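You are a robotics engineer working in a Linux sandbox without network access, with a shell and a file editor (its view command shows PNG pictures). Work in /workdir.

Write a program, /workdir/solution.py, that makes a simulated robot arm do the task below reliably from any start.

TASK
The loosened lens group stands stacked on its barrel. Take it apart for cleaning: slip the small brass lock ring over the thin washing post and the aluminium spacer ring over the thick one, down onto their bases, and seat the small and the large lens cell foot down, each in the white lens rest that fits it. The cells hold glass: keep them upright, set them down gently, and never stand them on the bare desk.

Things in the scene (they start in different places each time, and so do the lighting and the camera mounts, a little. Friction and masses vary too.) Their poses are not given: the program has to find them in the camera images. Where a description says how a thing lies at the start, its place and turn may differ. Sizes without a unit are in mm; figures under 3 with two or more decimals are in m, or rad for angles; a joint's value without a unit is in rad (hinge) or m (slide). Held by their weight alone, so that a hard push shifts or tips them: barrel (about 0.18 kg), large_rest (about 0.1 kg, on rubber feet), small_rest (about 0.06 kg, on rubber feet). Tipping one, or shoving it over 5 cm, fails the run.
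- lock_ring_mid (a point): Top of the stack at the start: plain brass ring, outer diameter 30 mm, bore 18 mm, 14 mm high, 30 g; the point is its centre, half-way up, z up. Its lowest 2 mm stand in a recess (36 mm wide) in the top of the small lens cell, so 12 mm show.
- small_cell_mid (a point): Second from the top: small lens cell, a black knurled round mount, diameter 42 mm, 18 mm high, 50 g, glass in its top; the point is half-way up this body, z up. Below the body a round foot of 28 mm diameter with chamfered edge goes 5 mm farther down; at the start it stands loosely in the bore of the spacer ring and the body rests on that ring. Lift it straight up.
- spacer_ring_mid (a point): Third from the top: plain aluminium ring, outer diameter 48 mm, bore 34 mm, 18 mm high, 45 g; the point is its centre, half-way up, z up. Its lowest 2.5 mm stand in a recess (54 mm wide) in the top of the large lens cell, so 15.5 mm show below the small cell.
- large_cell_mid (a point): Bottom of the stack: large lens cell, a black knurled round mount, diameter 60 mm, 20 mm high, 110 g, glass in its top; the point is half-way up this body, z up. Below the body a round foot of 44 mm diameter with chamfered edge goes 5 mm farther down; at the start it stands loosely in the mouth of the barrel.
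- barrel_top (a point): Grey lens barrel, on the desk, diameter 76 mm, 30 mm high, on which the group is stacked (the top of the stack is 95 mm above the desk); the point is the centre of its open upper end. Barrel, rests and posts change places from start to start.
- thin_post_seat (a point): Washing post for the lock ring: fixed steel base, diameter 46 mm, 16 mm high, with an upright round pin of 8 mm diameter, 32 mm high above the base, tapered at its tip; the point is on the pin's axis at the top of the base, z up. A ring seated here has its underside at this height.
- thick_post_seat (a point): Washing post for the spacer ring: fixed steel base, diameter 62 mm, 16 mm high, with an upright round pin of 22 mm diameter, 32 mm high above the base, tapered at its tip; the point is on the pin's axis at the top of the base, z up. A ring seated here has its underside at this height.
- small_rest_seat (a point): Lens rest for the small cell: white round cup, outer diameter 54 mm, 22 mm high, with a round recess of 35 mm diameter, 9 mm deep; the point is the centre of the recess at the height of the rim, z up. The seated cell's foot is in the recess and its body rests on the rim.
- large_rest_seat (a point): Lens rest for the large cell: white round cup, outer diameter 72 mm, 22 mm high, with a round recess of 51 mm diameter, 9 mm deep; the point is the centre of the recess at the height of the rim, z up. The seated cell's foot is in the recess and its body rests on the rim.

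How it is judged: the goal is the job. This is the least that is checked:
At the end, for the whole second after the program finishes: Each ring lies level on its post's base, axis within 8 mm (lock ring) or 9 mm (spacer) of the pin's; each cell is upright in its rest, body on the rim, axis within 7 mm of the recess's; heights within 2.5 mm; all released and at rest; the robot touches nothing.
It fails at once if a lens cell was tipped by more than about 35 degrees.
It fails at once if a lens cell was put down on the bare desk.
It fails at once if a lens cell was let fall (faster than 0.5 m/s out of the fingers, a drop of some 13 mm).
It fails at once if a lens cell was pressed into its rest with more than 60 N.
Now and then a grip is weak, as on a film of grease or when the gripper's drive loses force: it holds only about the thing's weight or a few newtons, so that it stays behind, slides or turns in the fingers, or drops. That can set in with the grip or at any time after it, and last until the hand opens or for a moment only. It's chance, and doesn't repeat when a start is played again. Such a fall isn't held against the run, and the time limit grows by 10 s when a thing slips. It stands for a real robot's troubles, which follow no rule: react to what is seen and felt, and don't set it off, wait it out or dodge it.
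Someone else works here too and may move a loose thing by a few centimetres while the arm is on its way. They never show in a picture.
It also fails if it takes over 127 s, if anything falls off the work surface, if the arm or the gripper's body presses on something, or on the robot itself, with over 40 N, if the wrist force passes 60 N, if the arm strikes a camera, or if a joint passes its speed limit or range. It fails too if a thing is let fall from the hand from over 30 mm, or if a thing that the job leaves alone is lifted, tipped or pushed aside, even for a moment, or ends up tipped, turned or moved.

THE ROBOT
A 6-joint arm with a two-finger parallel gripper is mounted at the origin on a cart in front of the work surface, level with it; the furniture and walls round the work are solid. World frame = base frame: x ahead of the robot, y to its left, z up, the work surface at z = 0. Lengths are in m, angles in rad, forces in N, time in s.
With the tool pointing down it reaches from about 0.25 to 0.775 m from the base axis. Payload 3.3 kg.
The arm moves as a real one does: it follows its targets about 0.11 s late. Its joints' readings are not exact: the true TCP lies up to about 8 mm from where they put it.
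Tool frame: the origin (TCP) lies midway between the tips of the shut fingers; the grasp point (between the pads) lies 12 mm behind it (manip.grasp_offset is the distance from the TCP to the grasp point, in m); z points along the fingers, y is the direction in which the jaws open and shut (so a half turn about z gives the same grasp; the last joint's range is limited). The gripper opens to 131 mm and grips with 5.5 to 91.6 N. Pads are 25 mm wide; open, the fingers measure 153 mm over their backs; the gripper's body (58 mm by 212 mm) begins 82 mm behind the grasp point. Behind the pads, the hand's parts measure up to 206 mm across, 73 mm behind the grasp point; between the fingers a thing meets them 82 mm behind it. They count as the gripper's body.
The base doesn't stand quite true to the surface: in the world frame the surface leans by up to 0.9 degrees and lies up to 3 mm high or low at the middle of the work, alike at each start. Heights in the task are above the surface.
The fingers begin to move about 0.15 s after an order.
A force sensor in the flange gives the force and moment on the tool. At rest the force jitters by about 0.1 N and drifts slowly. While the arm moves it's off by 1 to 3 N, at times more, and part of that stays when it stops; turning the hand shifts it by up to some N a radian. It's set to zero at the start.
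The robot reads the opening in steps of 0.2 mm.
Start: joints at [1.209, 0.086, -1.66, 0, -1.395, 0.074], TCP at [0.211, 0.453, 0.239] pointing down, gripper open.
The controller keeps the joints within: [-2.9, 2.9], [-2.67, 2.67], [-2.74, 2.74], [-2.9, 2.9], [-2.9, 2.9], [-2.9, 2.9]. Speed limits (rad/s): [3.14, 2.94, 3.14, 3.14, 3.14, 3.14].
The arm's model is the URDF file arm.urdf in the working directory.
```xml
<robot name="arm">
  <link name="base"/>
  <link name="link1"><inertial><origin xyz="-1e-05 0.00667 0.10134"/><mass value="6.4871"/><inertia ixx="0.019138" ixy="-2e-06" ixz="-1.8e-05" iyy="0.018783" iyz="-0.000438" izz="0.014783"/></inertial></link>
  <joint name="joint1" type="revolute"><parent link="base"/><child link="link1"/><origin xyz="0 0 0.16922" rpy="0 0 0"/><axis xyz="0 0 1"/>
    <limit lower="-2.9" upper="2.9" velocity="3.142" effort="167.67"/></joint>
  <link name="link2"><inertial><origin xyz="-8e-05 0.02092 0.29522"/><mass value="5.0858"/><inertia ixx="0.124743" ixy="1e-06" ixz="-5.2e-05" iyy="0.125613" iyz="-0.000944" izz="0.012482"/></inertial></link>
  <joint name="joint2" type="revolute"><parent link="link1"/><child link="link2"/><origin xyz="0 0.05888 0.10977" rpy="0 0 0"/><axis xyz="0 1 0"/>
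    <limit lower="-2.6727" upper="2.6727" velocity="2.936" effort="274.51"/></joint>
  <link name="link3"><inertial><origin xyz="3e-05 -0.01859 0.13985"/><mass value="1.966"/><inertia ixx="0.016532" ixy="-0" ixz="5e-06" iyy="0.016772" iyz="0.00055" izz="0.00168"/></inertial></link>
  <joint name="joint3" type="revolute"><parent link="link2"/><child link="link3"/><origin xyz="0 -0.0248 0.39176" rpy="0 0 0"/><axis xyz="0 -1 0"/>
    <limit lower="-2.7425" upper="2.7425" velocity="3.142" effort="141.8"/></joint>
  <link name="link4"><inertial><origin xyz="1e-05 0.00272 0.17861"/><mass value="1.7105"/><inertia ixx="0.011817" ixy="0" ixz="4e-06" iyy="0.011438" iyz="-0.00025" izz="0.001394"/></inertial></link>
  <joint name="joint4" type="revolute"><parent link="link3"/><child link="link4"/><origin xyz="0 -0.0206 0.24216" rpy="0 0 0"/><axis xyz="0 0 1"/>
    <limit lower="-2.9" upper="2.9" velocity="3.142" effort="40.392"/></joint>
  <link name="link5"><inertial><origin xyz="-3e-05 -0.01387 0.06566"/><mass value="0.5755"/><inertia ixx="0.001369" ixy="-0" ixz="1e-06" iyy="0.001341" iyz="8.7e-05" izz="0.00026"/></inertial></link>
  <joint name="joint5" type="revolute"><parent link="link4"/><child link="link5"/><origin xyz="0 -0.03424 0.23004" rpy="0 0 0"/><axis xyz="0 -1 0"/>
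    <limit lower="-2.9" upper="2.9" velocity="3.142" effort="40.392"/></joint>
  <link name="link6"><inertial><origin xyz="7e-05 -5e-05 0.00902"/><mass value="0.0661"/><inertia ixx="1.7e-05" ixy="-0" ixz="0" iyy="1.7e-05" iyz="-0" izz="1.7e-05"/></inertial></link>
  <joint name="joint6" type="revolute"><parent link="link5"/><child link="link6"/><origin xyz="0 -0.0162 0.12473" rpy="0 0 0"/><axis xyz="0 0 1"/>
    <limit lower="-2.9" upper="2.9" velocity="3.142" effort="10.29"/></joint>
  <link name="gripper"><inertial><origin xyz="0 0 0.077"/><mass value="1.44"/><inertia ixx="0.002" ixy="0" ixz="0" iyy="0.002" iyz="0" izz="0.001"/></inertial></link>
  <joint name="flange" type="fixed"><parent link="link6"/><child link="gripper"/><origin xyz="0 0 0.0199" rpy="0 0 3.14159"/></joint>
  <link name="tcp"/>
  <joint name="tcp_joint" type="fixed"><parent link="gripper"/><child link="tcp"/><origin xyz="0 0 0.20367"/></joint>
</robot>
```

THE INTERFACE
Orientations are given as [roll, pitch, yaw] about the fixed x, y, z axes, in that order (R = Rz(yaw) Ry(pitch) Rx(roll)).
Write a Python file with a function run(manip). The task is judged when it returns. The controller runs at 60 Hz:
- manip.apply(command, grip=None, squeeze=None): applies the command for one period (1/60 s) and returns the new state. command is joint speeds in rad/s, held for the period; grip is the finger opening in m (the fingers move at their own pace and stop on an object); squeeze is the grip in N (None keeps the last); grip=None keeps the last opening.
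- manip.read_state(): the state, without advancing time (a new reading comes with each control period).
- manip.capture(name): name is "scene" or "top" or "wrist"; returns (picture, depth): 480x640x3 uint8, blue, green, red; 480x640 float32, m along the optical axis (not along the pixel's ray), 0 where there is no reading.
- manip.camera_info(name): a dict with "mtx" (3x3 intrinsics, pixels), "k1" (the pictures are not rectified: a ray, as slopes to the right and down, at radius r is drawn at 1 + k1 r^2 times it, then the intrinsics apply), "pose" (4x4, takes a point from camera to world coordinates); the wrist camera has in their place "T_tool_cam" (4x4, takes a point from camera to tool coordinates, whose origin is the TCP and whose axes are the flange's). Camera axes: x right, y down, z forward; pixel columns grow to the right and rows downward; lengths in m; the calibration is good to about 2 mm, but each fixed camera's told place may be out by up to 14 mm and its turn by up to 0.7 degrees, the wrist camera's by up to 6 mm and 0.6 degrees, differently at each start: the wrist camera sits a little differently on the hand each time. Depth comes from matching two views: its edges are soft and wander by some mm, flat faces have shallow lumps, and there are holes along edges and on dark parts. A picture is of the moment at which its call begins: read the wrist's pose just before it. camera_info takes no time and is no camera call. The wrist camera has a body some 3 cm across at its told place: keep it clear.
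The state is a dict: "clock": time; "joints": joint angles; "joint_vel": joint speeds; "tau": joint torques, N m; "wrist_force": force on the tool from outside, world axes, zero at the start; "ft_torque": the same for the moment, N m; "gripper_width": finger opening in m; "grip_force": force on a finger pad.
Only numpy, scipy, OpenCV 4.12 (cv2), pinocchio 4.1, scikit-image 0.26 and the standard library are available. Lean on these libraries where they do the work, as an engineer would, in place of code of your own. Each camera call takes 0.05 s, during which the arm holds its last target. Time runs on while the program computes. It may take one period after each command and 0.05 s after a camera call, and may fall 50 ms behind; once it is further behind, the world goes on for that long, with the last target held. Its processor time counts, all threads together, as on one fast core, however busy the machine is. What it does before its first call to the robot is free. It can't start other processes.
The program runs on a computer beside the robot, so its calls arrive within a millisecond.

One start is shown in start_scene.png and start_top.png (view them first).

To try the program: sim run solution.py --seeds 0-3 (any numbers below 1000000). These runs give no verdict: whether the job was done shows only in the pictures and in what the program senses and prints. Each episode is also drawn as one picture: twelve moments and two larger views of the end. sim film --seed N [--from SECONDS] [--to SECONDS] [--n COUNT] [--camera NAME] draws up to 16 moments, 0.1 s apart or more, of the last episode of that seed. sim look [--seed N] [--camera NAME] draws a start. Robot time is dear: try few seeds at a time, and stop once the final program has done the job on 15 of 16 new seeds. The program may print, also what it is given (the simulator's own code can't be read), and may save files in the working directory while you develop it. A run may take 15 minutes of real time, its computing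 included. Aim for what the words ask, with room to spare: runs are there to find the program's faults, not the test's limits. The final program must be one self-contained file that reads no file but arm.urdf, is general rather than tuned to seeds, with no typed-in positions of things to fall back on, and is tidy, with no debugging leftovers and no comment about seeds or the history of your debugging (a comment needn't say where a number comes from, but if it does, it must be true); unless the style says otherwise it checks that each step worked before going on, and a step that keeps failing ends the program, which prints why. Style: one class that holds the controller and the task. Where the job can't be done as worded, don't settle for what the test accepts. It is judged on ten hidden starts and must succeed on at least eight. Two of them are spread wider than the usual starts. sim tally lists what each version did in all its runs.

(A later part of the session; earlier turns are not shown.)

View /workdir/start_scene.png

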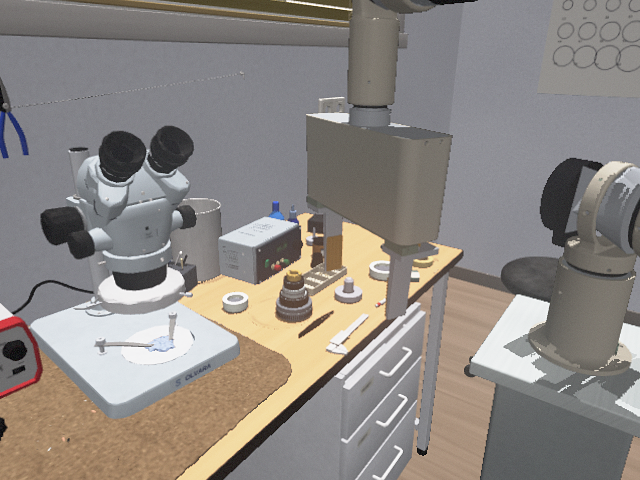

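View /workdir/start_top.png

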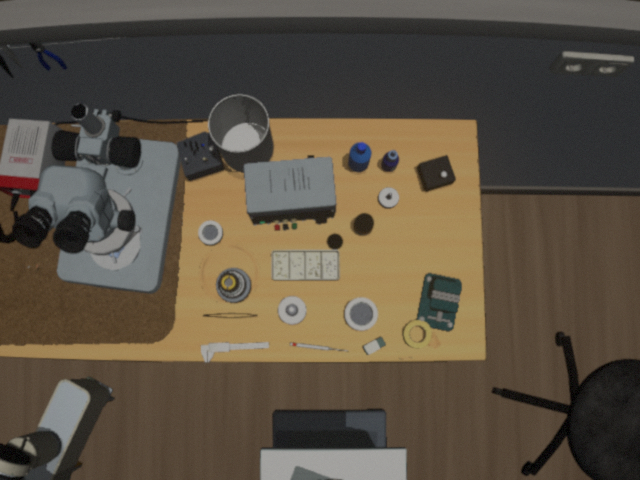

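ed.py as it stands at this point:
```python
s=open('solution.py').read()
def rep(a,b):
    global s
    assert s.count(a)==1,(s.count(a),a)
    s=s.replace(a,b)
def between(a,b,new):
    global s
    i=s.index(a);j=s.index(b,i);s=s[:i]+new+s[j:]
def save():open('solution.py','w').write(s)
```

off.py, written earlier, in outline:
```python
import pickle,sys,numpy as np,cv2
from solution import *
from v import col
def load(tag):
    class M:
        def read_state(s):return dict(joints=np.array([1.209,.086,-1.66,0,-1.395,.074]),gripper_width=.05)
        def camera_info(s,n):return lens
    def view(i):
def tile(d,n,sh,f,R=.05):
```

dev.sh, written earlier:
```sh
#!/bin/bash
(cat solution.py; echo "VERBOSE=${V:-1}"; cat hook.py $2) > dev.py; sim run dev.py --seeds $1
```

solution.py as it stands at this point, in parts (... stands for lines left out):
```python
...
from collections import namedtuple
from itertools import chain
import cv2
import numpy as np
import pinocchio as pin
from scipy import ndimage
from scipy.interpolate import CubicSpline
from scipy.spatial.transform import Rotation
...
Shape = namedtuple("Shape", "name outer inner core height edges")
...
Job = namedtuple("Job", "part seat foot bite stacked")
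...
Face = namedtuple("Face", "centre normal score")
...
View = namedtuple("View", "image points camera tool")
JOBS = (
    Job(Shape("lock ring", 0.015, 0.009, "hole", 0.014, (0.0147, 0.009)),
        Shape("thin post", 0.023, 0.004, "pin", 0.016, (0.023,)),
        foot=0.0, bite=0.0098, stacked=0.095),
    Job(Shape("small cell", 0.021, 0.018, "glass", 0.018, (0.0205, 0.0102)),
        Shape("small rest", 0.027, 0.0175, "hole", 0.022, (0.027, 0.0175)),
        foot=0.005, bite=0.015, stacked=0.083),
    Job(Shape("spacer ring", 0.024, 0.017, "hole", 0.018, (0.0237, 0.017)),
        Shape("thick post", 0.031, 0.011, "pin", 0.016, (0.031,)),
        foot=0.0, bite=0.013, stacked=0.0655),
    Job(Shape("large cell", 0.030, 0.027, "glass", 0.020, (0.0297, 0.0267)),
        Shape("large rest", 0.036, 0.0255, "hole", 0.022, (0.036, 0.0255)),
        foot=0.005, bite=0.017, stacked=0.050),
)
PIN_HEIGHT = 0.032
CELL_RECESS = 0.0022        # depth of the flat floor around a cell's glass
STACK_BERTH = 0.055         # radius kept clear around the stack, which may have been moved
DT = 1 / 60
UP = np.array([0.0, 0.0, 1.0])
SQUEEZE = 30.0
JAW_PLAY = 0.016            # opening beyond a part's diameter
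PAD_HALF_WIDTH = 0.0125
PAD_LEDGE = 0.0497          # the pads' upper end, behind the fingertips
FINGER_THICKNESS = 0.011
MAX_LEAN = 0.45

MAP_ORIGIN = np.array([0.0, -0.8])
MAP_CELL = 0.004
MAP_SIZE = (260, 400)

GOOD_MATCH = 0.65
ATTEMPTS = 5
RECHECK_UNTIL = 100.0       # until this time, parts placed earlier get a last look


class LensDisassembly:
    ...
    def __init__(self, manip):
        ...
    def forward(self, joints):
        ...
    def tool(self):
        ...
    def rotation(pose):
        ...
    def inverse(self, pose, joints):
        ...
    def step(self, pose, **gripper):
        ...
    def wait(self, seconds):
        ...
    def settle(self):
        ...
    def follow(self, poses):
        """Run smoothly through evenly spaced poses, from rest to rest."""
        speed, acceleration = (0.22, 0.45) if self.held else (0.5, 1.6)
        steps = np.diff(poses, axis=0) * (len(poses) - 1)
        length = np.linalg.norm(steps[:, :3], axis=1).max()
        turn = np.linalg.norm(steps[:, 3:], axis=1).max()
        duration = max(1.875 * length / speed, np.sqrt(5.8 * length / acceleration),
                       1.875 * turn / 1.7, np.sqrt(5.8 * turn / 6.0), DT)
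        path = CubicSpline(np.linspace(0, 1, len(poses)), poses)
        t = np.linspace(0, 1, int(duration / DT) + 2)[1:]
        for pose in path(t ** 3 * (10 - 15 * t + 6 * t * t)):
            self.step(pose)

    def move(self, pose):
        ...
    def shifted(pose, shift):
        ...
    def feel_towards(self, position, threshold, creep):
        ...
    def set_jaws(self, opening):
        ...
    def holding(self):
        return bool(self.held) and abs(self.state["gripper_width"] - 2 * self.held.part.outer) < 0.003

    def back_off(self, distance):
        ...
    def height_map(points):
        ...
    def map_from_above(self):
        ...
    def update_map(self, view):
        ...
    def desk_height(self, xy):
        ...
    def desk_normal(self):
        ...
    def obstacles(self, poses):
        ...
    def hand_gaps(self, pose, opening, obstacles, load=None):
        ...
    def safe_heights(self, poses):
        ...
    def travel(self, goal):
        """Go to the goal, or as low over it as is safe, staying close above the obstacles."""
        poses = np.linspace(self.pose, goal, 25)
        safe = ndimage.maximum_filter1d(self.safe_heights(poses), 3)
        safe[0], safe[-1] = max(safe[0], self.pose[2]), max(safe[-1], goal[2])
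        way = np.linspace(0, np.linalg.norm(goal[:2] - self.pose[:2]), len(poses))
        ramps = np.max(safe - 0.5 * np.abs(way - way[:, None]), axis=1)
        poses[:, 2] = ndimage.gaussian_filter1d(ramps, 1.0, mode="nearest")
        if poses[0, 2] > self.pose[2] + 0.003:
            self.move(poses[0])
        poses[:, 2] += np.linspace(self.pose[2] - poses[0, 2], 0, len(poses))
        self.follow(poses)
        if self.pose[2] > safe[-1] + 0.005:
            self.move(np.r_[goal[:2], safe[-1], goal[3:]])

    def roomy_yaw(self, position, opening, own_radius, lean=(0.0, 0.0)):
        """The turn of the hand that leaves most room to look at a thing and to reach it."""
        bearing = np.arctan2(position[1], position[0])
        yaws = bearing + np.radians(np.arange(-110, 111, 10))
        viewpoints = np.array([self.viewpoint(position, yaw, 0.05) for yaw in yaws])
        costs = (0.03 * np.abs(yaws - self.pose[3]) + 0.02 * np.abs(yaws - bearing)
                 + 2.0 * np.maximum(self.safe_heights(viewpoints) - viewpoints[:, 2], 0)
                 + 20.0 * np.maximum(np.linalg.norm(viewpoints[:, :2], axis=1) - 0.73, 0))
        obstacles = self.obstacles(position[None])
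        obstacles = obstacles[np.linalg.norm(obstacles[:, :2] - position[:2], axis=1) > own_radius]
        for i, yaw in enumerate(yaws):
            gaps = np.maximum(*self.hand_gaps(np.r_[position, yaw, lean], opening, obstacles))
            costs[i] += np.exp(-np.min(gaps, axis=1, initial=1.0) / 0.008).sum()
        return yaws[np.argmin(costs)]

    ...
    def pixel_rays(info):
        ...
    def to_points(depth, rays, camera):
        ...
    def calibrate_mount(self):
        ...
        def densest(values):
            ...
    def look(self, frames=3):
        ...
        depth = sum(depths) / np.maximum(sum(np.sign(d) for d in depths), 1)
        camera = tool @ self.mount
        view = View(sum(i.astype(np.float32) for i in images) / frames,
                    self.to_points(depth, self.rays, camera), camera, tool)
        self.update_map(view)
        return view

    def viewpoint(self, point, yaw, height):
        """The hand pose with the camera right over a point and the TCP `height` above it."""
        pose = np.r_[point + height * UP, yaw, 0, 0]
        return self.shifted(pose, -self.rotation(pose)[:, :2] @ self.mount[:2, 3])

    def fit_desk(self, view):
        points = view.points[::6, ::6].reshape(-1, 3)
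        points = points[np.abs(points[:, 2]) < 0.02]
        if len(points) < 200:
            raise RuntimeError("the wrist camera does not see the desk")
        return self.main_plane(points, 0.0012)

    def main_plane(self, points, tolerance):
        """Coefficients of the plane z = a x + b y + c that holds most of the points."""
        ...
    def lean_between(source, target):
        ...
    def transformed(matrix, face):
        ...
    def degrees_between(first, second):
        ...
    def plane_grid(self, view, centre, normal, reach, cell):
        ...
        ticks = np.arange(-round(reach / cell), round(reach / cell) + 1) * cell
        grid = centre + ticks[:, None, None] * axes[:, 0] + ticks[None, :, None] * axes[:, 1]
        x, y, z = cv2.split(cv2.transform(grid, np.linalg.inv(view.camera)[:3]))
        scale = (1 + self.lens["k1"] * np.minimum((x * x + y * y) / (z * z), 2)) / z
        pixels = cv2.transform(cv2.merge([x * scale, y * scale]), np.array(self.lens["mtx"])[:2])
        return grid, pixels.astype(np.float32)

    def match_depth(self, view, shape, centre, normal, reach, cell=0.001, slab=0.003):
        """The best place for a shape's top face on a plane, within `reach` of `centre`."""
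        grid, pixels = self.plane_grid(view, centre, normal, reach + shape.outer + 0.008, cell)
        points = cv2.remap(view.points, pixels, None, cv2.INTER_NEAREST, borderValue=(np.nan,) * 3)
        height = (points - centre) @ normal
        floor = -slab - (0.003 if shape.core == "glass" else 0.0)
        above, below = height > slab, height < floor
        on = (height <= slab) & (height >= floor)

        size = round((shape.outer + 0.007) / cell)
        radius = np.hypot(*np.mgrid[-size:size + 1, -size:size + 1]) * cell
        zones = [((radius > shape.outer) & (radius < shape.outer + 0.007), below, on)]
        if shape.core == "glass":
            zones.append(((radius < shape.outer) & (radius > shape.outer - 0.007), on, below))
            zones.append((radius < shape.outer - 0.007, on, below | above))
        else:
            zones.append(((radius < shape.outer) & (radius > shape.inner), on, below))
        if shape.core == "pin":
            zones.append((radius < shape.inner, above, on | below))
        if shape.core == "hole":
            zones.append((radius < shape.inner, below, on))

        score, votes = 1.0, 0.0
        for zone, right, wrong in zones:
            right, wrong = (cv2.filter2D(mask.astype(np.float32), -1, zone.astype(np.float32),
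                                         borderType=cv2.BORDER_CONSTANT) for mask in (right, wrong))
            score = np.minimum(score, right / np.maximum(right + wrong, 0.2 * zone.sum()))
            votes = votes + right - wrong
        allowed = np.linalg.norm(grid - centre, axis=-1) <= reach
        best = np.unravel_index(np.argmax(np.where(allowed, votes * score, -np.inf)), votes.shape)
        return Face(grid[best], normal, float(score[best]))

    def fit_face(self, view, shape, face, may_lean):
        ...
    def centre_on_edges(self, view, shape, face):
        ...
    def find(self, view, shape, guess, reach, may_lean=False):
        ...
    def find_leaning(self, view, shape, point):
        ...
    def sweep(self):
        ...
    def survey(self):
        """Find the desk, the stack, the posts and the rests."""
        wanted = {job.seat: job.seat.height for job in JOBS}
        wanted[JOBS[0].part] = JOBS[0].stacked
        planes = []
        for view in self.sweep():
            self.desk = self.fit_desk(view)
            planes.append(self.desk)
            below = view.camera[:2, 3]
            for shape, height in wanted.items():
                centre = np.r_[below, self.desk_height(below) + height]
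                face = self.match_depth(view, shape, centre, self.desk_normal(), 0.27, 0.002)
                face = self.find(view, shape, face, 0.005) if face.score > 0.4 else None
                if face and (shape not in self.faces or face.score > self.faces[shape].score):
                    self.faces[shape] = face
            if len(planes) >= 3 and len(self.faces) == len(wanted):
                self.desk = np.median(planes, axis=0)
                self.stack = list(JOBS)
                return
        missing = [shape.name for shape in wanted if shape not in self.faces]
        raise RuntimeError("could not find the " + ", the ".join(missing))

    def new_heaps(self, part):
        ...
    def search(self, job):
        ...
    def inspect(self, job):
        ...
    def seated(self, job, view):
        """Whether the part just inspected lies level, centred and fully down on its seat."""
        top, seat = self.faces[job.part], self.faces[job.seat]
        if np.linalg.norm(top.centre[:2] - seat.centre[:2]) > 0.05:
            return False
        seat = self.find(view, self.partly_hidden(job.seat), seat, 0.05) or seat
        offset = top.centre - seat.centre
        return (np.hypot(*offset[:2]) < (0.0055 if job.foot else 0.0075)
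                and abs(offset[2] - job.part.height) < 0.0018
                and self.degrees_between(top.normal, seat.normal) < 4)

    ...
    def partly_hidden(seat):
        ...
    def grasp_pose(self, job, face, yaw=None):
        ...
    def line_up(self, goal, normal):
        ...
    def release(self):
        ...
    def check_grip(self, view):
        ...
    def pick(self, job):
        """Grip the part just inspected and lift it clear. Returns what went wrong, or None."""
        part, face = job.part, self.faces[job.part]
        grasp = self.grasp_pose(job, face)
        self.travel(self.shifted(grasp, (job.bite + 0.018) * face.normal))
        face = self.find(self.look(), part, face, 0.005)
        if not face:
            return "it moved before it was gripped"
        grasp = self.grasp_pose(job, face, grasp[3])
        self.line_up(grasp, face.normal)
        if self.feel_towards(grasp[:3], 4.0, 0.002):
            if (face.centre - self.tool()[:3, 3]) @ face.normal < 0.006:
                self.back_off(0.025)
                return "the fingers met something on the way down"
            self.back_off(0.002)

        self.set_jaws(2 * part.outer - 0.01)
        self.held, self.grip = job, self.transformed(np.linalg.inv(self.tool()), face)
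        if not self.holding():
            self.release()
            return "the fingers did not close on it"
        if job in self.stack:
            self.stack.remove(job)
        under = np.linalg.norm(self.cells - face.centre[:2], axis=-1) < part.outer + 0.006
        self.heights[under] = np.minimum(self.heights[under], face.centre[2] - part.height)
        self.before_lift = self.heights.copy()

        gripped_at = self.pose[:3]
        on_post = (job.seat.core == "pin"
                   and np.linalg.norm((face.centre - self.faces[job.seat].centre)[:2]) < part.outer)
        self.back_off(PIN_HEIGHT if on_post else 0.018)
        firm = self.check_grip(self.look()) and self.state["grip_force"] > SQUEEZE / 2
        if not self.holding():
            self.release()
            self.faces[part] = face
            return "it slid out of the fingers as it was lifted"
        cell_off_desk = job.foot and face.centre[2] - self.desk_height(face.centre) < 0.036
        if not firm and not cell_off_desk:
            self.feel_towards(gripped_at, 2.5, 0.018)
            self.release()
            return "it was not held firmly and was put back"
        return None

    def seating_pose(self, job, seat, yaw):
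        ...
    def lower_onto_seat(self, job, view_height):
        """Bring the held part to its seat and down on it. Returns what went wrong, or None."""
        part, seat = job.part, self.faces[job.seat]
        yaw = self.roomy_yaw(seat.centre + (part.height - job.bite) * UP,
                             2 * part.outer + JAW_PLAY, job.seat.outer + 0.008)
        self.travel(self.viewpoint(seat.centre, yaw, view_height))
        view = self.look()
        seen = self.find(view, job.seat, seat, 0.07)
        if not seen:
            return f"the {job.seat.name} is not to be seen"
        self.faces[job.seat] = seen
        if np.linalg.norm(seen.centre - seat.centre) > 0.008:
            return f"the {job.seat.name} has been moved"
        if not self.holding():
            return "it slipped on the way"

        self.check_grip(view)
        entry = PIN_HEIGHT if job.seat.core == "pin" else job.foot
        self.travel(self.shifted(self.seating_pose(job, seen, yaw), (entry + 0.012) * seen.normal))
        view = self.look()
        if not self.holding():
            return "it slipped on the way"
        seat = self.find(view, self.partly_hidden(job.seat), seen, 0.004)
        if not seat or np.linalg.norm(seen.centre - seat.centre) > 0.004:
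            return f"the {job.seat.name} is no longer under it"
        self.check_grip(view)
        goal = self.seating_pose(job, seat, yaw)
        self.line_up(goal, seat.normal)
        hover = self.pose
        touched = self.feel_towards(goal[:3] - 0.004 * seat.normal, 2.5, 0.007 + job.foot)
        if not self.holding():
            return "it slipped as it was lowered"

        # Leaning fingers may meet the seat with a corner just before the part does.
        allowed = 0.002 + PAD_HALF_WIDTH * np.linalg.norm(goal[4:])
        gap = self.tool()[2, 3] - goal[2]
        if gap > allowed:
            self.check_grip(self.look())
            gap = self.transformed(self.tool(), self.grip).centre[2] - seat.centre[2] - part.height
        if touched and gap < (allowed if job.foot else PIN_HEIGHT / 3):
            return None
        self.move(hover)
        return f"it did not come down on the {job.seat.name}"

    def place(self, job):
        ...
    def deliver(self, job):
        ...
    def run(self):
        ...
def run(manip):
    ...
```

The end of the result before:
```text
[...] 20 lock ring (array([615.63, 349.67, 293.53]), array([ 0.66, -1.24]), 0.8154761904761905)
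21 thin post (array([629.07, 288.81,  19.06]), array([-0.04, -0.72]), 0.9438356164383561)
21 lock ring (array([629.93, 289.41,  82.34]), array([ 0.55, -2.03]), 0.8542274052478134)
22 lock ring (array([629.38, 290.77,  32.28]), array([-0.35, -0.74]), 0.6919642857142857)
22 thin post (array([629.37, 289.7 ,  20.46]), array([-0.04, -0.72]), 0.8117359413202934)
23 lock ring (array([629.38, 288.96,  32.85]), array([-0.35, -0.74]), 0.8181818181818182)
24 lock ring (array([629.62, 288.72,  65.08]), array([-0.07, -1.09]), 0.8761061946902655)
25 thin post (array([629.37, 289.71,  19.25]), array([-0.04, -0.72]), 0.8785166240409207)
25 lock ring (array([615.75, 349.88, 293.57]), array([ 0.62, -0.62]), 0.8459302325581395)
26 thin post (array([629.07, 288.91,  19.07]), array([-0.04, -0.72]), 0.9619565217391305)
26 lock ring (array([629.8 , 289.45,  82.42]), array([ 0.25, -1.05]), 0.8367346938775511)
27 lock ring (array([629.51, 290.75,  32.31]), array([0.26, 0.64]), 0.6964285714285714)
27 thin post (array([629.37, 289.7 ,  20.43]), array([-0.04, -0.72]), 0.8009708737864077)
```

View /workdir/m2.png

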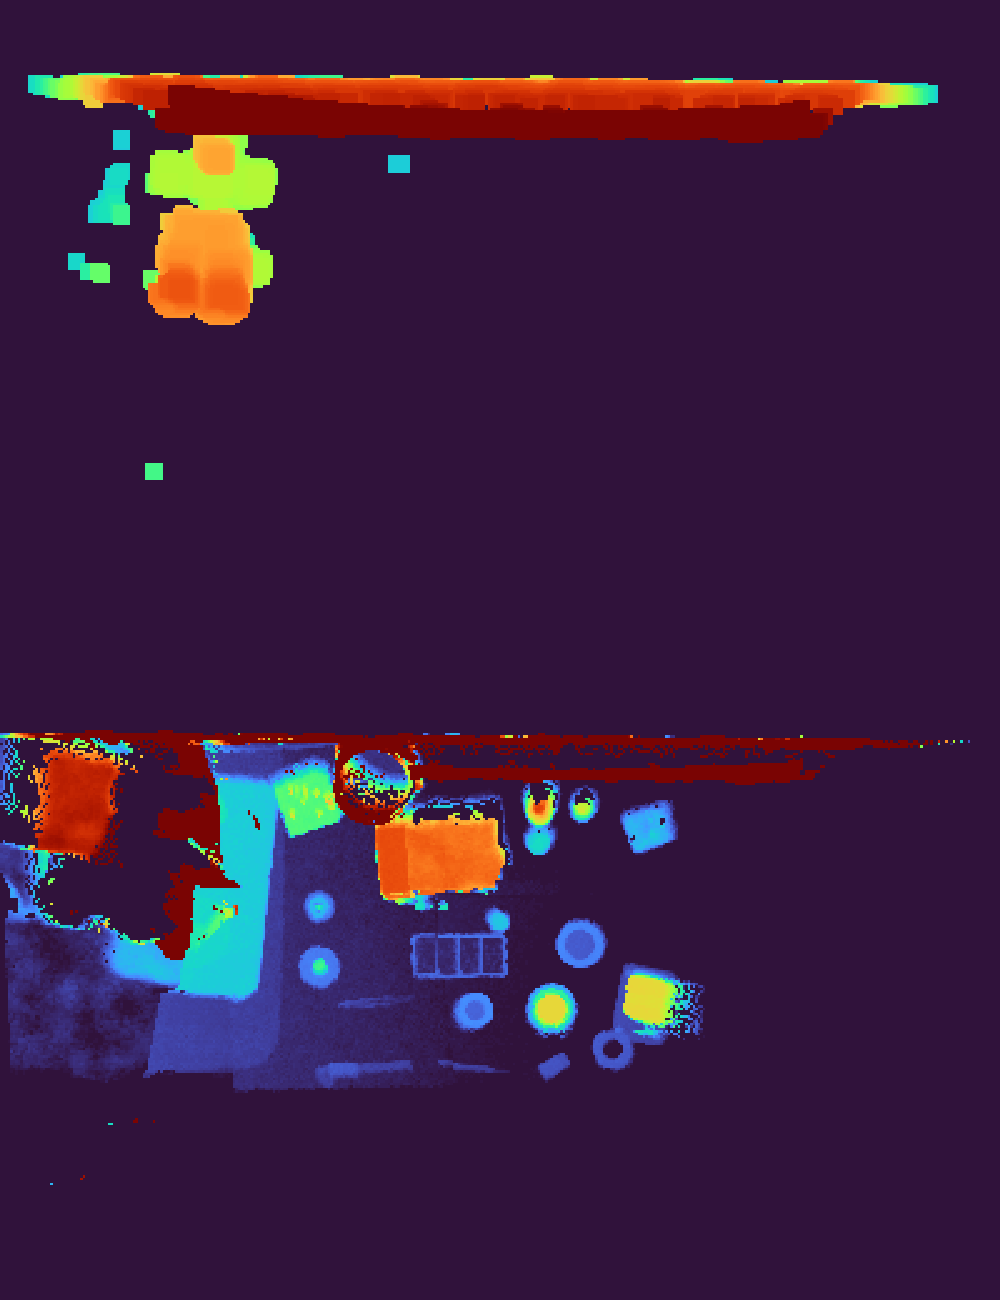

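```bash
cd /workdir; cat > e2.py <<'E'
from ed import *
between('    def viewpoint(','    def fit_desk','''    def viewpoint(self, point, yaw, height):
        """A hand pose about `height` above a point from which the camera sees it well."""
        above = np.r_[point + height * UP, yaw, 0, 0]
        poses = np.array([self.shifted(above, -self.rotation(above) @ spot) for spot in VIEW_SPOTS])
        costs = (np.maximum(self.safe_heights(poses), poses[:, 2]) + 0.012 * np.arange(len(poses))
                 + 5.0 * np.maximum(np.linalg.norm(poses[:, :2], axis=1) - EASY_REACH, 0))
        return poses[np.argmin(costs)]

''')
between('        viewpoints = np.array(','        obstacles = self.obstacles(position','''        costs = 0.03 * np.abs(yaws - self.pose[3]) + 0.025 * np.abs(yaws - bearing)
''')
rep('leaves most room to look at a thing and to reach it.','leaves most room at a place, ignoring the thing there.')
rep('MAX_LEAN = 0.45\n','''MAX_LEAN = 0.45
EASY_REACH = 0.73
# Places in the tool frame where the camera sees past fingers and load, the best first.
VIEW_SPOTS = np.array([(0.066, -0.005, 0), (0.05, 0, 0), (0.03, -0.05, 0), (0.03, 0.05, 0),
                       (0.025, 0, 0.025), (0, -0.05, 0.025), (0, 0.05, 0.025), (0, 0, 0.06)])
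''')
rep("ramps = np.max(safe - 0.5 * np.abs(way - way[:, None]), axis=1)","ramps = np.max(safe - 0.5 * np.abs(way - way[:, None]), axis=1, initial=min(safe[0], safe[-1]))")
rep('''reach, cell=0.001, slab=0.003):
        """The best place for a shape's top face on a plane, within `reach` of `centre`."""''','''reach, cell=0.001, slab=0.003, visible=0.2):
        """The best place for a shape's top face on a plane, within `reach` of `centre`.

        The face, its core and a band around it each vote. What is covered doesn't count
        against a place as long as the share `visible` of each of these zones shows."""''')
rep("0.2 * zone.sum()","visible * zone.sum()")
rep('''                face = self.match_depth(view, shape, centre, self.desk_normal(), 0.27, 0.002)
                face = self.find(view, shape, face, 0.005) if face.score > 0.4 else None
                if face and (shape not in self.faces or face.score > self.faces[shape].score):
''','''                face = self.match_depth(view, shape, centre, self.desk_normal(), 0.27, 0.002, visible=0.85)
                face = self.fit_face(view, shape, face, may_lean=False)
                face = self.match_depth(view, shape, face.centre, face.normal, 0.005, visible=0.85)
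                if face.score > (self.faces[shape].score if shape in self.faces else GOOD_MATCH):
''')
between("        return (np.hypot(*offset","                and self.degrees_between(top","""        across, along = (0.0055, 0.002) if job.foot else (0.0075, 0.003)
        return (np.hypot(*offset[:2]) < across and abs(offset[2] - job.part.height) < along
""")
rep("self.find(view, job.seat, seat, 0.07)",'self.find(view, job.seat, seat, 0.015 if job.seat.core == "pin" else 0.07)')
rep("self.feel_towards(gripped_at, 2.5, 0.018)","self.feel_towards(gripped_at, 2.5, 0.005 + abs(self.grip.centre[2] + job.bite))")
rep("self.held.part.outer) < 0.003","self.held.part.outer) < 0.004")
save()
E
python3 e2.py; cat > sv.py <<'E'
from off import *
W={j.seat:j.seat.height for j in JOBS};W[JOBS[0].part]=.095
for tag in sys.argv[1:]:
  d=load(tag);R={s:[] for s in W}
  for n in range(3):
    v=d.view(n);d.desk=d.fit_desk(v);b=v.camera[:2,3]
    for s,h in W.items():
      f=d.match_depth(v,s,np.r_[b,d.desk_height(b)+h],d.desk_normal(),.27,.002,visible=.85)
      f=d.fit_face(v,s,f,False);f=d.match_depth(v,s,f.centre,f.normal,.005,visible=.85);R[s].append(f)
  o=tag
  for s in W:
    b=max(R[s],key=lambda f:f.score);o+=' | %s '%s.name+' '.join(('%.2f' if np.linalg.norm(f.centre-b.centre)<.01 else '(%.2f)')%f.score for f in R[s])
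  print(o)
E
python3 sv.py $(ls data | grep ^r); V=0 ./dev.sh 5-5; V=0 ./dev.sh 7-9
```

```text
r68223 | thin post 0.84 (0.41) (0.53) | small rest 0.91 0.75 0.87 | thick post 0.92 (0.32) (0.38) | large rest (0.30) 0.86 0.82 | lock ring 0.81 0.82 0.81
r68611 | thin post 0.86 0.84 (0.50) | small rest (0.46) 0.84 0.81 | thick post (0.35) 0.92 0.93 | large rest 0.89 0.82 (0.22) | lock ring 0.83 0.84 0.92
r78946 | thin post 0.63 0.82 (0.53) | small rest 0.85 0.86 (0.49) | thick post 0.87 0.90 0.92 | large rest 0.82 0.88 (0.16) | lock ring 0.86 0.85 0.84
r81205 | thin post 0.89 (0.52) (0.54) | small rest 0.88 0.86 0.82 | thick post 0.91 0.90 0.90 | large rest (0.30) 0.90 0.85 | lock ring 0.89 0.82 (0.00)
r81852 | thin post 0.91 0.89 (0.51) | small rest 0.85 0.91 (0.48) | thick post 0.89 0.92 (0.46) | large rest (0.28) 0.93 0.71 | lock ring (0.25) 0.83 0.80
r84669 | thin post (0.53) 0.89 0.90 | small rest 0.85 0.83 0.83 | thick post 0.93 0.84 (0.40) | large rest 0.68 0.90 (0.26) | lock ring 0.77 0.89 0.90
seed 5: ran (128.73 s, 0.68 s of it while the program computed)
  peaks (forces smoothed over 0.04 s; joint_speed as a share of its limit): {'wrist_N': 11.66, 'joint_speed': 0.61}
  printed:
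    cal [-5.   -0.85 -3.45] None
     15.1 grip False [-0.89 -0.12 -4.89] [ 0.05 -0.  ] 3.1071775173040805 0.028728
    lock ring: it did not come down on the thin post
     21.0 grip False [-0.88 -0.12 -8.15] [ 0.05 -0.  ] 3.1071059264650103 0.028728
    lock ring: it did not come down on the thin post
     27.0 grip False [ -0.58  -0.09 -11.55] [ 0.05 -0.  ] 3.1070156221539946 0.028728
     31.3 feel True [ 0.71 -0.29  1.31] |  33.2 seated lock ring True [ 0.08  0.05 13.97]
     45.9 feel True [ 0.45 -0.35  3.93] |  47.6 seated small cell False [ 0.33  0.27 18.44]
     58.1 feel True [ 0.48 -0.09  3.96] |  59.8 seated small cell True [ 0.05 -0.27 18.48]
     73.5 feel True [ 0.6  -0.25  3.63] |  75.4 seated spacer ring True [ 0.68 -0.03 17.71]
     88.0 feel True [ 0.32 -0.41  3.76] |  89.8 seated large cell True [-0.02 -0.03 19.9 ]
     92.5 seated lock ring True [-0.12  0.05 13.73]
     94.7 seated small cell False [ 0.35 -1.37 17.97]
     98.9 grip False [  0.2   -0.07 -10.82] [ 0.03 -0.04] 29.999864452402107 0.041159999999999995
    100.6 feel True [0.42 0.12 4.03] | small cell: it was not held firmly and was put back
    102.6 seated small cell False [ 0.55 -0.9  18.  ]
    113.0 feel True [ 0.47 -0.11  3.9 ] | 115.2 seated small cell False [-0.16  0.11 18.28]
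    125.4 feel True [ 0.41 -0.2   4.02] | 127.2 seated small cell True [-0.12 -0.07 18.33]
    Done: both rings are on their posts and both cells in their rests.
    max z held 0.10271711440593187 data/r68223
seed 5 drawn, picture: /workdir/pics/film_11_5.png
1 run
seed 7: ran (87.99 s, 0.59 s of it while the program computed)
  peaks (forces smoothed over 0.04 s; joint_speed as a share of its limit): {'wrist_N': 12.11, 'joint_speed': 0.79}
  printed:
    cal [ 0.15  2.15 -0.35] None
     17.7 feel True [ 0.35 -0.4   3.85] |  20.0 seated lock ring True [-0.31 -0.21 14.14]
     33.8 feel True [ 0.54 -0.11  4.29] |  35.7 seated small cell True [ 0.69 -0.08 18.4 ]
     49.7 feel True [ 0.73 -0.2   3.93] |  51.8 seated spacer ring True [ 0.31 -0.06 17.99]
     65.2 feel True [ 0.49 -0.28  4.15] |  67.2 seated large cell True [ 0.42  0.03 20.1 ]
     69.6 seated lock ring True [-0.31 -0.51 13.79]
     72.0 seated small cell False [-0.81  1.42 18.51]
     83.0 feel True [ 0.52 -0.21  4.2 ] |  84.8 seated small cell True [ 0.48 -0.38 18.39]
     86.5 seated spacer ring True [ 0.01 -0.36 17.82]
    Done: both rings are on their posts and both cells in their rests.
    max z held 0.10262001746738614 data/r90163
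seed 8: ran (88.73 s, 0.76 s of it while the program computed)
  peaks (forces smoothed over 0.04 s; joint_speed as a share of its limit): {'wrist_N': 12.25, 'joint_speed': 0.66}; upsets: ['small_rest was moved 16 mm at 7.0 s']
  printed:
    cal [ 1.1   2.45 -0.15] None
     18.1 feel True [ 0.52 -0.39  3.77] |  20.0 seated lock ring True [ 0.51 -0.69 14.16]
    small cell: the small rest has been moved
     34.2 feel True [ 0.48 -0.1   4.08] |  36.3 seated small cell True [ 0.47 -0.13 18.42]
     49.0 feel True [ 0.45 -0.12  3.83] |  50.9 seated spacer ring True [ 0.72 -0.05 17.84]
     65.8 feel True [ 0.35 -0.37  3.97] |  67.8 seated large cell True [-0.26 -0.31 20.15]
     70.0 seated lock ring True [ 0.52 -0.98 13.73]
     71.9 seated small cell False [ 0.78 -0.92 18.03]
     82.5 feel True [0.43 0.01 4.  ] |  84.8 seated small cell True [ 0.72 -0.71 18.02]
     87.1 seated spacer ring True [ 1.03 -1.04 17.22]
    Done: both rings are on their posts and both cells in their rests.
    max z held 0.11000156306497585 data/r71224
seed 9: ran (88.23 s, 0.72 s of it while the program computed)
  peaks (forces smoothed over 0.04 s; joint_speed as a share of its limit): {'wrist_N': 14.61, 'joint_speed': 0.58}; upsets: ['small_rest was moved 22 mm at 29.9 s']
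  printed:
    cal [-0.65 -1.7   0.35] None
     20.1 feel True [ 0.31 -0.67  3.47] |  22.3 seated lock ring True [ 0.42 -0.59 14.24]
    small cell: the small rest has been moved
     36.0 feel True [ 0.41 -0.11  4.07] |  37.7 seated small cell True [-0.01 -0.58 18.23]
     49.5 feel True [ 0.41 -0.08  3.68] |  51.3 seated spacer ring True [ 0.57 -0.25 17.84]
     65.4 feel True [0.31 0.1  3.66] |  67.3 seated large cell True [ 0.07  0.11 19.87]
     69.9 seated lock ring True [-0.28  0.01 13.98]
     72.5 seated small cell False [-0.31  0.12 18.33]
     82.8 feel True [ 0.49 -0.27  4.03] |  84.8 seated small cell True [ 0.67 -0.54 18.41]
     86.7 seated spacer ring True [ 0.57 -1.45 17.71]
    Done: both rings are on their posts and both cells in their rests.
    max z held 0.10484697628657572 data/r63675
seed 7 drawn, picture: /workdir/pics/film_14_7.png
seed 8 drawn, picture: /workdir/pics/film_14_8.png
seed 9 drawn, picture: /workdir/pics/film_14_9.png
3 run
```

```bash
cd /workdir; cat > t.py <<'E'
from off import *
ts=[]
for tag in ['r90163','r71224','r63675','r68223']:
  d=load(tag)
  for i,(n,sh,g,r,f) in enumerate(d.finds):
    if r==.05 and 'rest' in sh[0]:
      p=d.finds[i-1]
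      print(tag,n,sh[0],f and ((f[0]-g[0])*1000,round(f[2],2)),np.degrees(p[4][1][:2]-g[1][:2]))
      if f and np.linalg.norm(f[0]-g[0])>.003: ts.append(tile(d,n,Shape(*sh),Face(*f)))
sheet(ts)
E
python3 t.py
```

View /workdir/m.png

```text
r90163 14 small rest None [-0.08 -0.64]
r90163 26 large rest None [-0.07 -0.55]
r90163 28 small rest (array([-1.09,  1.36,  3.16]), 0.66) [0.07 0.1 ]
r90163 33 small rest None [-0.13 -0.24]
r71224 15 small rest None [-0.23 -0.3 ]
r71224 27 large rest None [-0.03 -0.03]
r71224 29 small rest (array([ 0.3 , -0.72,  2.47]), 0.71) [-0.08  0.04]
r71224 34 small rest None [-0.04 -0.23]
r63675 15 small rest (array([-0.01, -0.02,  1.69]), 0.78) [0.09 0.03]
r63675 27 large rest None [ 0.23 -0.35]
r63675 29 small rest (array([-0.32,  0.76,  3.25]), 0.73) [0.19 0.02]
r63675 34 small rest (array([-0.01, -0.12,  1.36]), 0.93) [0.49 0.61]
r68223 18 small rest (array([0.3 , 0.26, 2.99]), 0.67) [0.25 0.09]
r68223 23 small rest None [-0.22  0.24]
r68223 35 large rest None [ 0.05 -0.05]
r68223 37 small rest (array([ 0.3 , -0.73,  2.17]), 0.71) [0.18 0.06]
r68223 40 small rest (array([ 0.3 , -1.03,  2.26]), 0.71) [ 0.26 -0.02]
r68223 45 small rest (array([-0.4 ,  0.26,  2.83]), 0.69) [-0.26  0.06]
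r68223 50 small rest None [-0.07  0.25]
```

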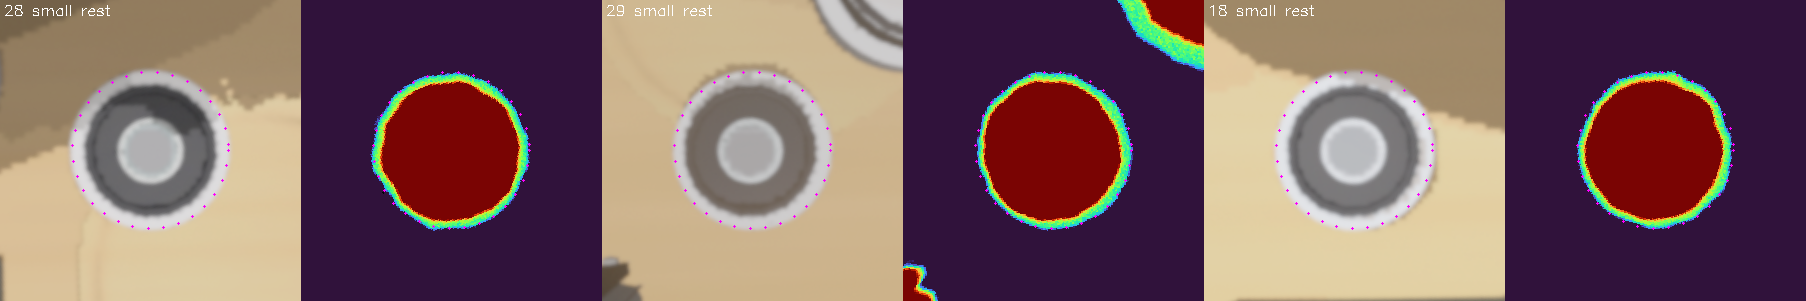

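```bash
cd /workdir; cat > e3.py <<'E'
from ed import *
rep('''        seat = self.find(view, self.partly_hidden(job.seat), seat, 0.05) or seat
        offset = top.centre - seat.centre
''','''        # The strip of rim that shows gives the seat's place but is too narrow to give its height.
        rim = self.match_depth(view, self.partly_hidden(job.seat), seat.centre, seat.normal, 0.05)
        offset = top.centre - (rim if rim.score > 0.5 else seat).centre
''')
between("        touched = self.feel_towards(goal","        self.move(hover)",'''        touched = self.feel_towards(goal[:3] - 0.002 * seat.normal, 2.5, 0.005 + job.foot)
        if not self.holding():
            return "it slipped as it was lowered"

        # Leaning fingers may meet the seat with a corner just before the part does.
        allowed = 0.002 + PAD_HALF_WIDTH * np.linalg.norm(goal[4:])
        if touched and self.tool()[2, 3] - goal[2] < allowed:
            return None
        # In a weak grip the part can slide, so that it lands early or without being felt.
        self.check_grip(self.look())
        gap = self.transformed(self.tool(), self.grip).centre[2] - seat.centre[2] - part.height
        if gap < (allowed if job.foot else PIN_HEIGHT / 3):
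            return None
''')
rep("turn / 1.7","turn / 1.5")
save()
E
python3 e3.py; cat > t.py <<'E'
from off import *
for tag in ['r90163','r71224','r63675','r68223']:
  d=load(tag);o=[]
  for i,(n,sh,g,r,f) in enumerate(d.finds):
    if r==.05:
      m=d.match_depth(d.view(n),Shape(*sh),g[0],g[1],.05);o.append('%s %.1f %.2f'%(sh[0][:6],np.linalg.norm(m.centre-g[0])*1000,m.score))
  print(o)
E
python3 t.py
cat > drop.py <<'E'

_step=Dev.step
def step(s,pose,**g):
    if not hasattr(s,'plan'):
        r=np.random.default_rng(int(abs(s.lens['T_tool_cam'][0,3])*1e9))
        s.plan={JOBS[i].part.name:r.uniform(1.3,4.6) for i in r.choice(4,2,replace=False)};s.t0=None;s.re=None
    t=s.state['clock']
    if not s.held:s.t0=None
    elif s.t0 is None:s.t0=t
    elif t-s.t0>s.plan.get(s.held.part.name,1e9):
        del s.plan[s.held.part.name];g=dict(grip=2*s.held.part.outer+.003);s.re=t+.25;print('\n%.1f DROP'%t,s.held.part.name,pose[:3]*1000)
    if s.re and t>s.re:
        s.re=None
        if s.held:g=dict(grip=2*s.held.part.outer-.01)
    _step(s,pose,**g)
Dev.step=step
def search(s,j):
    LensDisassembly.search(s,j);f=s.faces[j.part];print('%.1f FOUND'%s.state['clock'],f.centre*1000,np.degrees(f.normal[:2]),f.score)
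Dev.search=search
E
V=0 ./dev.sh 10-13 drop.py
```

```text
['thin p 0.0 0.96', 'small  0.0 0.93', 'thick  0.0 0.97', 'large  0.0 0.85', 'thin p 0.0 0.97', 'small  1.4 0.96', 'small  0.0 0.93', 'thick  0.0 0.96']
['thin p 0.0 0.97', 'small  0.0 0.93', 'thick  0.0 0.96', 'large  0.0 0.87', 'thin p 0.0 0.97', 'small  1.0 0.92', 'small  1.0 0.91', 'thick  0.0 0.92']
['thin p 0.0 0.96', 'small  0.0 0.88', 'thick  0.0 0.97', 'large  0.0 0.83', 'thin p 1.0 0.96', 'small  1.0 0.95', 'small  0.0 0.95', 'thick  1.0 0.97']
['thin p 1.0 0.98', 'small  0.0 0.93', 'small  0.0 0.93', 'thick  0.0 0.93', 'large  0.0 0.88', 'thin p 1.0 0.96', 'small  1.0 0.89', 'small  1.0 0.93', 'small  0.0 0.92', 'small  0.0 0.95']
seed 10: ran (80.53 s, 0.63 s of it while the program computed)
  peaks (forces smoothed over 0.04 s; joint_speed as a share of its limit): {'wrist_N': 7.78, 'joint_speed': 0.53}
  printed:
    cal [ 2.5   4.25 -4.6 ] None
     12.0 grip False [-0.59 -2.96  8.38] [ 0.05 -0.01] 0.0 0.019992
    lock ring: it slid out of the fingers as it was lifted
     24.4 feel True [ 0.61 -0.23  1.7 ] |  27.0 seated lock ring True [ 2.09 -0.96 14.02]
    
    35.3 DROP small cell [508.08  36.04  95.76]
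    39.7 FOUND [486.4  -48.76  20.6 ] [1.21 0.14] 0.7738095238095238
    small cell: it slipped out of the fingers
     47.0 grip False [  1.8   -0.44 -16.03] [11.94 -0.69] 29.99956727027893 0.041159999999999995
     53.0 feel True [ 0.45 -1.05  9.34] | small cell: it did not come down on the small rest
     55.2 grip False [ -1.82  -6.39 -16.02] [  5.66 -10.43] 29.99969333410263 0.041159999999999995
     56.4 grip False [ -3.43  -5.84 -15.98] [  0.43 -11.28] 30.000003576278687 0.041159999999999995
     58.5 feel True [ 0.13 -0.57 10.37] | small cell: it did not come down on the small rest
     64.9 feel True [ 0.19 -0.86 10.47] | small cell: it did not come down on the small rest
     69.5 grip False [ -2.3   -6.18 -16.03] [  4.59 -10.88] 30.00003218650818 0.041159999999999995
     71.4 feel True [ 0.27 -1.04 10.57] | small cell: it did not come down on the small rest
     78.3 feel True [ 0.3  -0.91 10.53] | small cell: it did not come down on the small rest
    Stopped could not set the small cell down: it did not come down on the small rest
    max z held 0.1457408302475894 data/r76744
seed 11: ran (39.68 s, 0.99 s of it while the program computed)
  peaks (forces smoothed over 0.04 s; joint_speed as a share of its limit): {'wrist_N': 2.43, 'joint_speed': 0.62}
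  printed:
    cal [ 4.15 -1.3  -4.15] None
    
    15.1 DROP lock ring [382.99 226.8   66.7 ]
    22.1 FOUND [399.14 198.82  17.53] [ 30.24 -48.63] 0.6896551724137931
    lock ring: it slipped out of the fingers
    Stopped the lock ring is nowhere to be seen with its flat top up
    max z held 0.10279486663667803 data/r75647
seed 12: ran (96.22 s, 0.74 s of it while the program computed)
  peaks (forces smoothed over 0.04 s; joint_speed as a share of its limit): {'wrist_N': 40.42, 'joint_speed': 0.68}
  printed:
    cal [-1.6   1.2   1.35] None
     21.1 feel True [0.49 0.25 1.72] |  23.1 seated lock ring True [ 0.19  1.13 14.17]
    
    32.0 DROP small cell [ 624.93 -118.63   90.05]
    38.0 FOUND [615.41 -92.53  20.58] [-0.18 -1.13] 0.8174603174603174
    small cell: it slipped out of the fingers
     53.7 feel True [0.42 0.12 2.58] |  55.4 seated small cell True [ 0.7   0.12 18.41]
     69.1 feel True [ 0.48 -0.02  2.36] |  71.2 seated spacer ring True [ 0.44  0.49 18.18]
    
    80.9 DROP large cell [544.48 -86.51  57.84]
     82.3 feel True [ 0.8  -0.01 18.56] | 84.4 FOUND [546.41 -84.76  40.42] [ 0.   -1.03] 0.9204152249134948
    large cell: it slipped out of the fingers
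     85.9 seated large cell True [ 0.5   0.46 20.16]
     88.9 seated lock ring True [-0.11  1.43 14.17]
     91.6 seated small cell True [-0.8   0.41 18.67]
     94.7 seated spacer ring True [ 0.44  0.49 18.05]
    Done: both rings are on their posts and both cells in their rests.
    max z held 0.1013902795057182 data/r73131
seed 13: ran (88.27 s, 0.6 s of it while the program computed)
  peaks (forces smoothed over 0.04 s; joint_speed as a share of its limit): {'wrist_N': 51.45, 'joint_speed': 0.56}; upsets: ['small_rest was moved 32 mm at 1.3 s']
  printed:
    cal [-0.35 -2.75  1.1 ] None
    
    15.2 DROP lock ring [466.53 291.61  67.74]
    19.3 FOUND [432.48 241.06  15.37] [-1.47 -0.75] 0.8415178571428571
    lock ring: it slipped out of the fingers
     32.4 feel True [ 0.47 -0.    1.96] |  34.4 seated lock ring True [ 0.29 -0.2  13.86]
     47.3 feel True [0.28 0.31 2.09] |  49.6 seated small cell True [ 0.86  0.76 18.18]
    
    59.3 DROP spacer ring [445.81 112.99  73.16]
     59.7 grip False [ -0.49  -0.3  -12.68] [0.04 0.04] 0.0 0.050904
     61.5 feel True [ 0.6  -0.13 13.44] | 63.7 FOUND [453.59 111.88  34.22] [ 0.09 -0.18] 0.7702857142857142
    spacer ring: it slipped out of the fingers
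     65.3 seated spacer ring True [ 5.2   0.1  17.93]
     78.1 feel True [ 0.3  -0.48  2.11] |  80.4 seated large cell True [-0.14 -0.34 20.17]
     83.2 seated lock ring True [ 0.29 -0.2  13.83]
     85.1 seated small cell True [ 0.56  0.76 17.97]
     86.8 seated spacer ring True [ 4.5   2.2  18.21]
    Done: both rings are on their posts and both cells in their rests.
    max z held 0.10310043214806286 data/r62889
seed 10 drawn, picture: /workdir/pics/film_18_10.png
seed 11 drawn, picture: /workdir/pics/film_18_11.png
seed 12 drawn, picture: /workdir/pics/film_18_12.png
seed 13 drawn, picture: /workdir/pics/film_18_13.png
4 run
```

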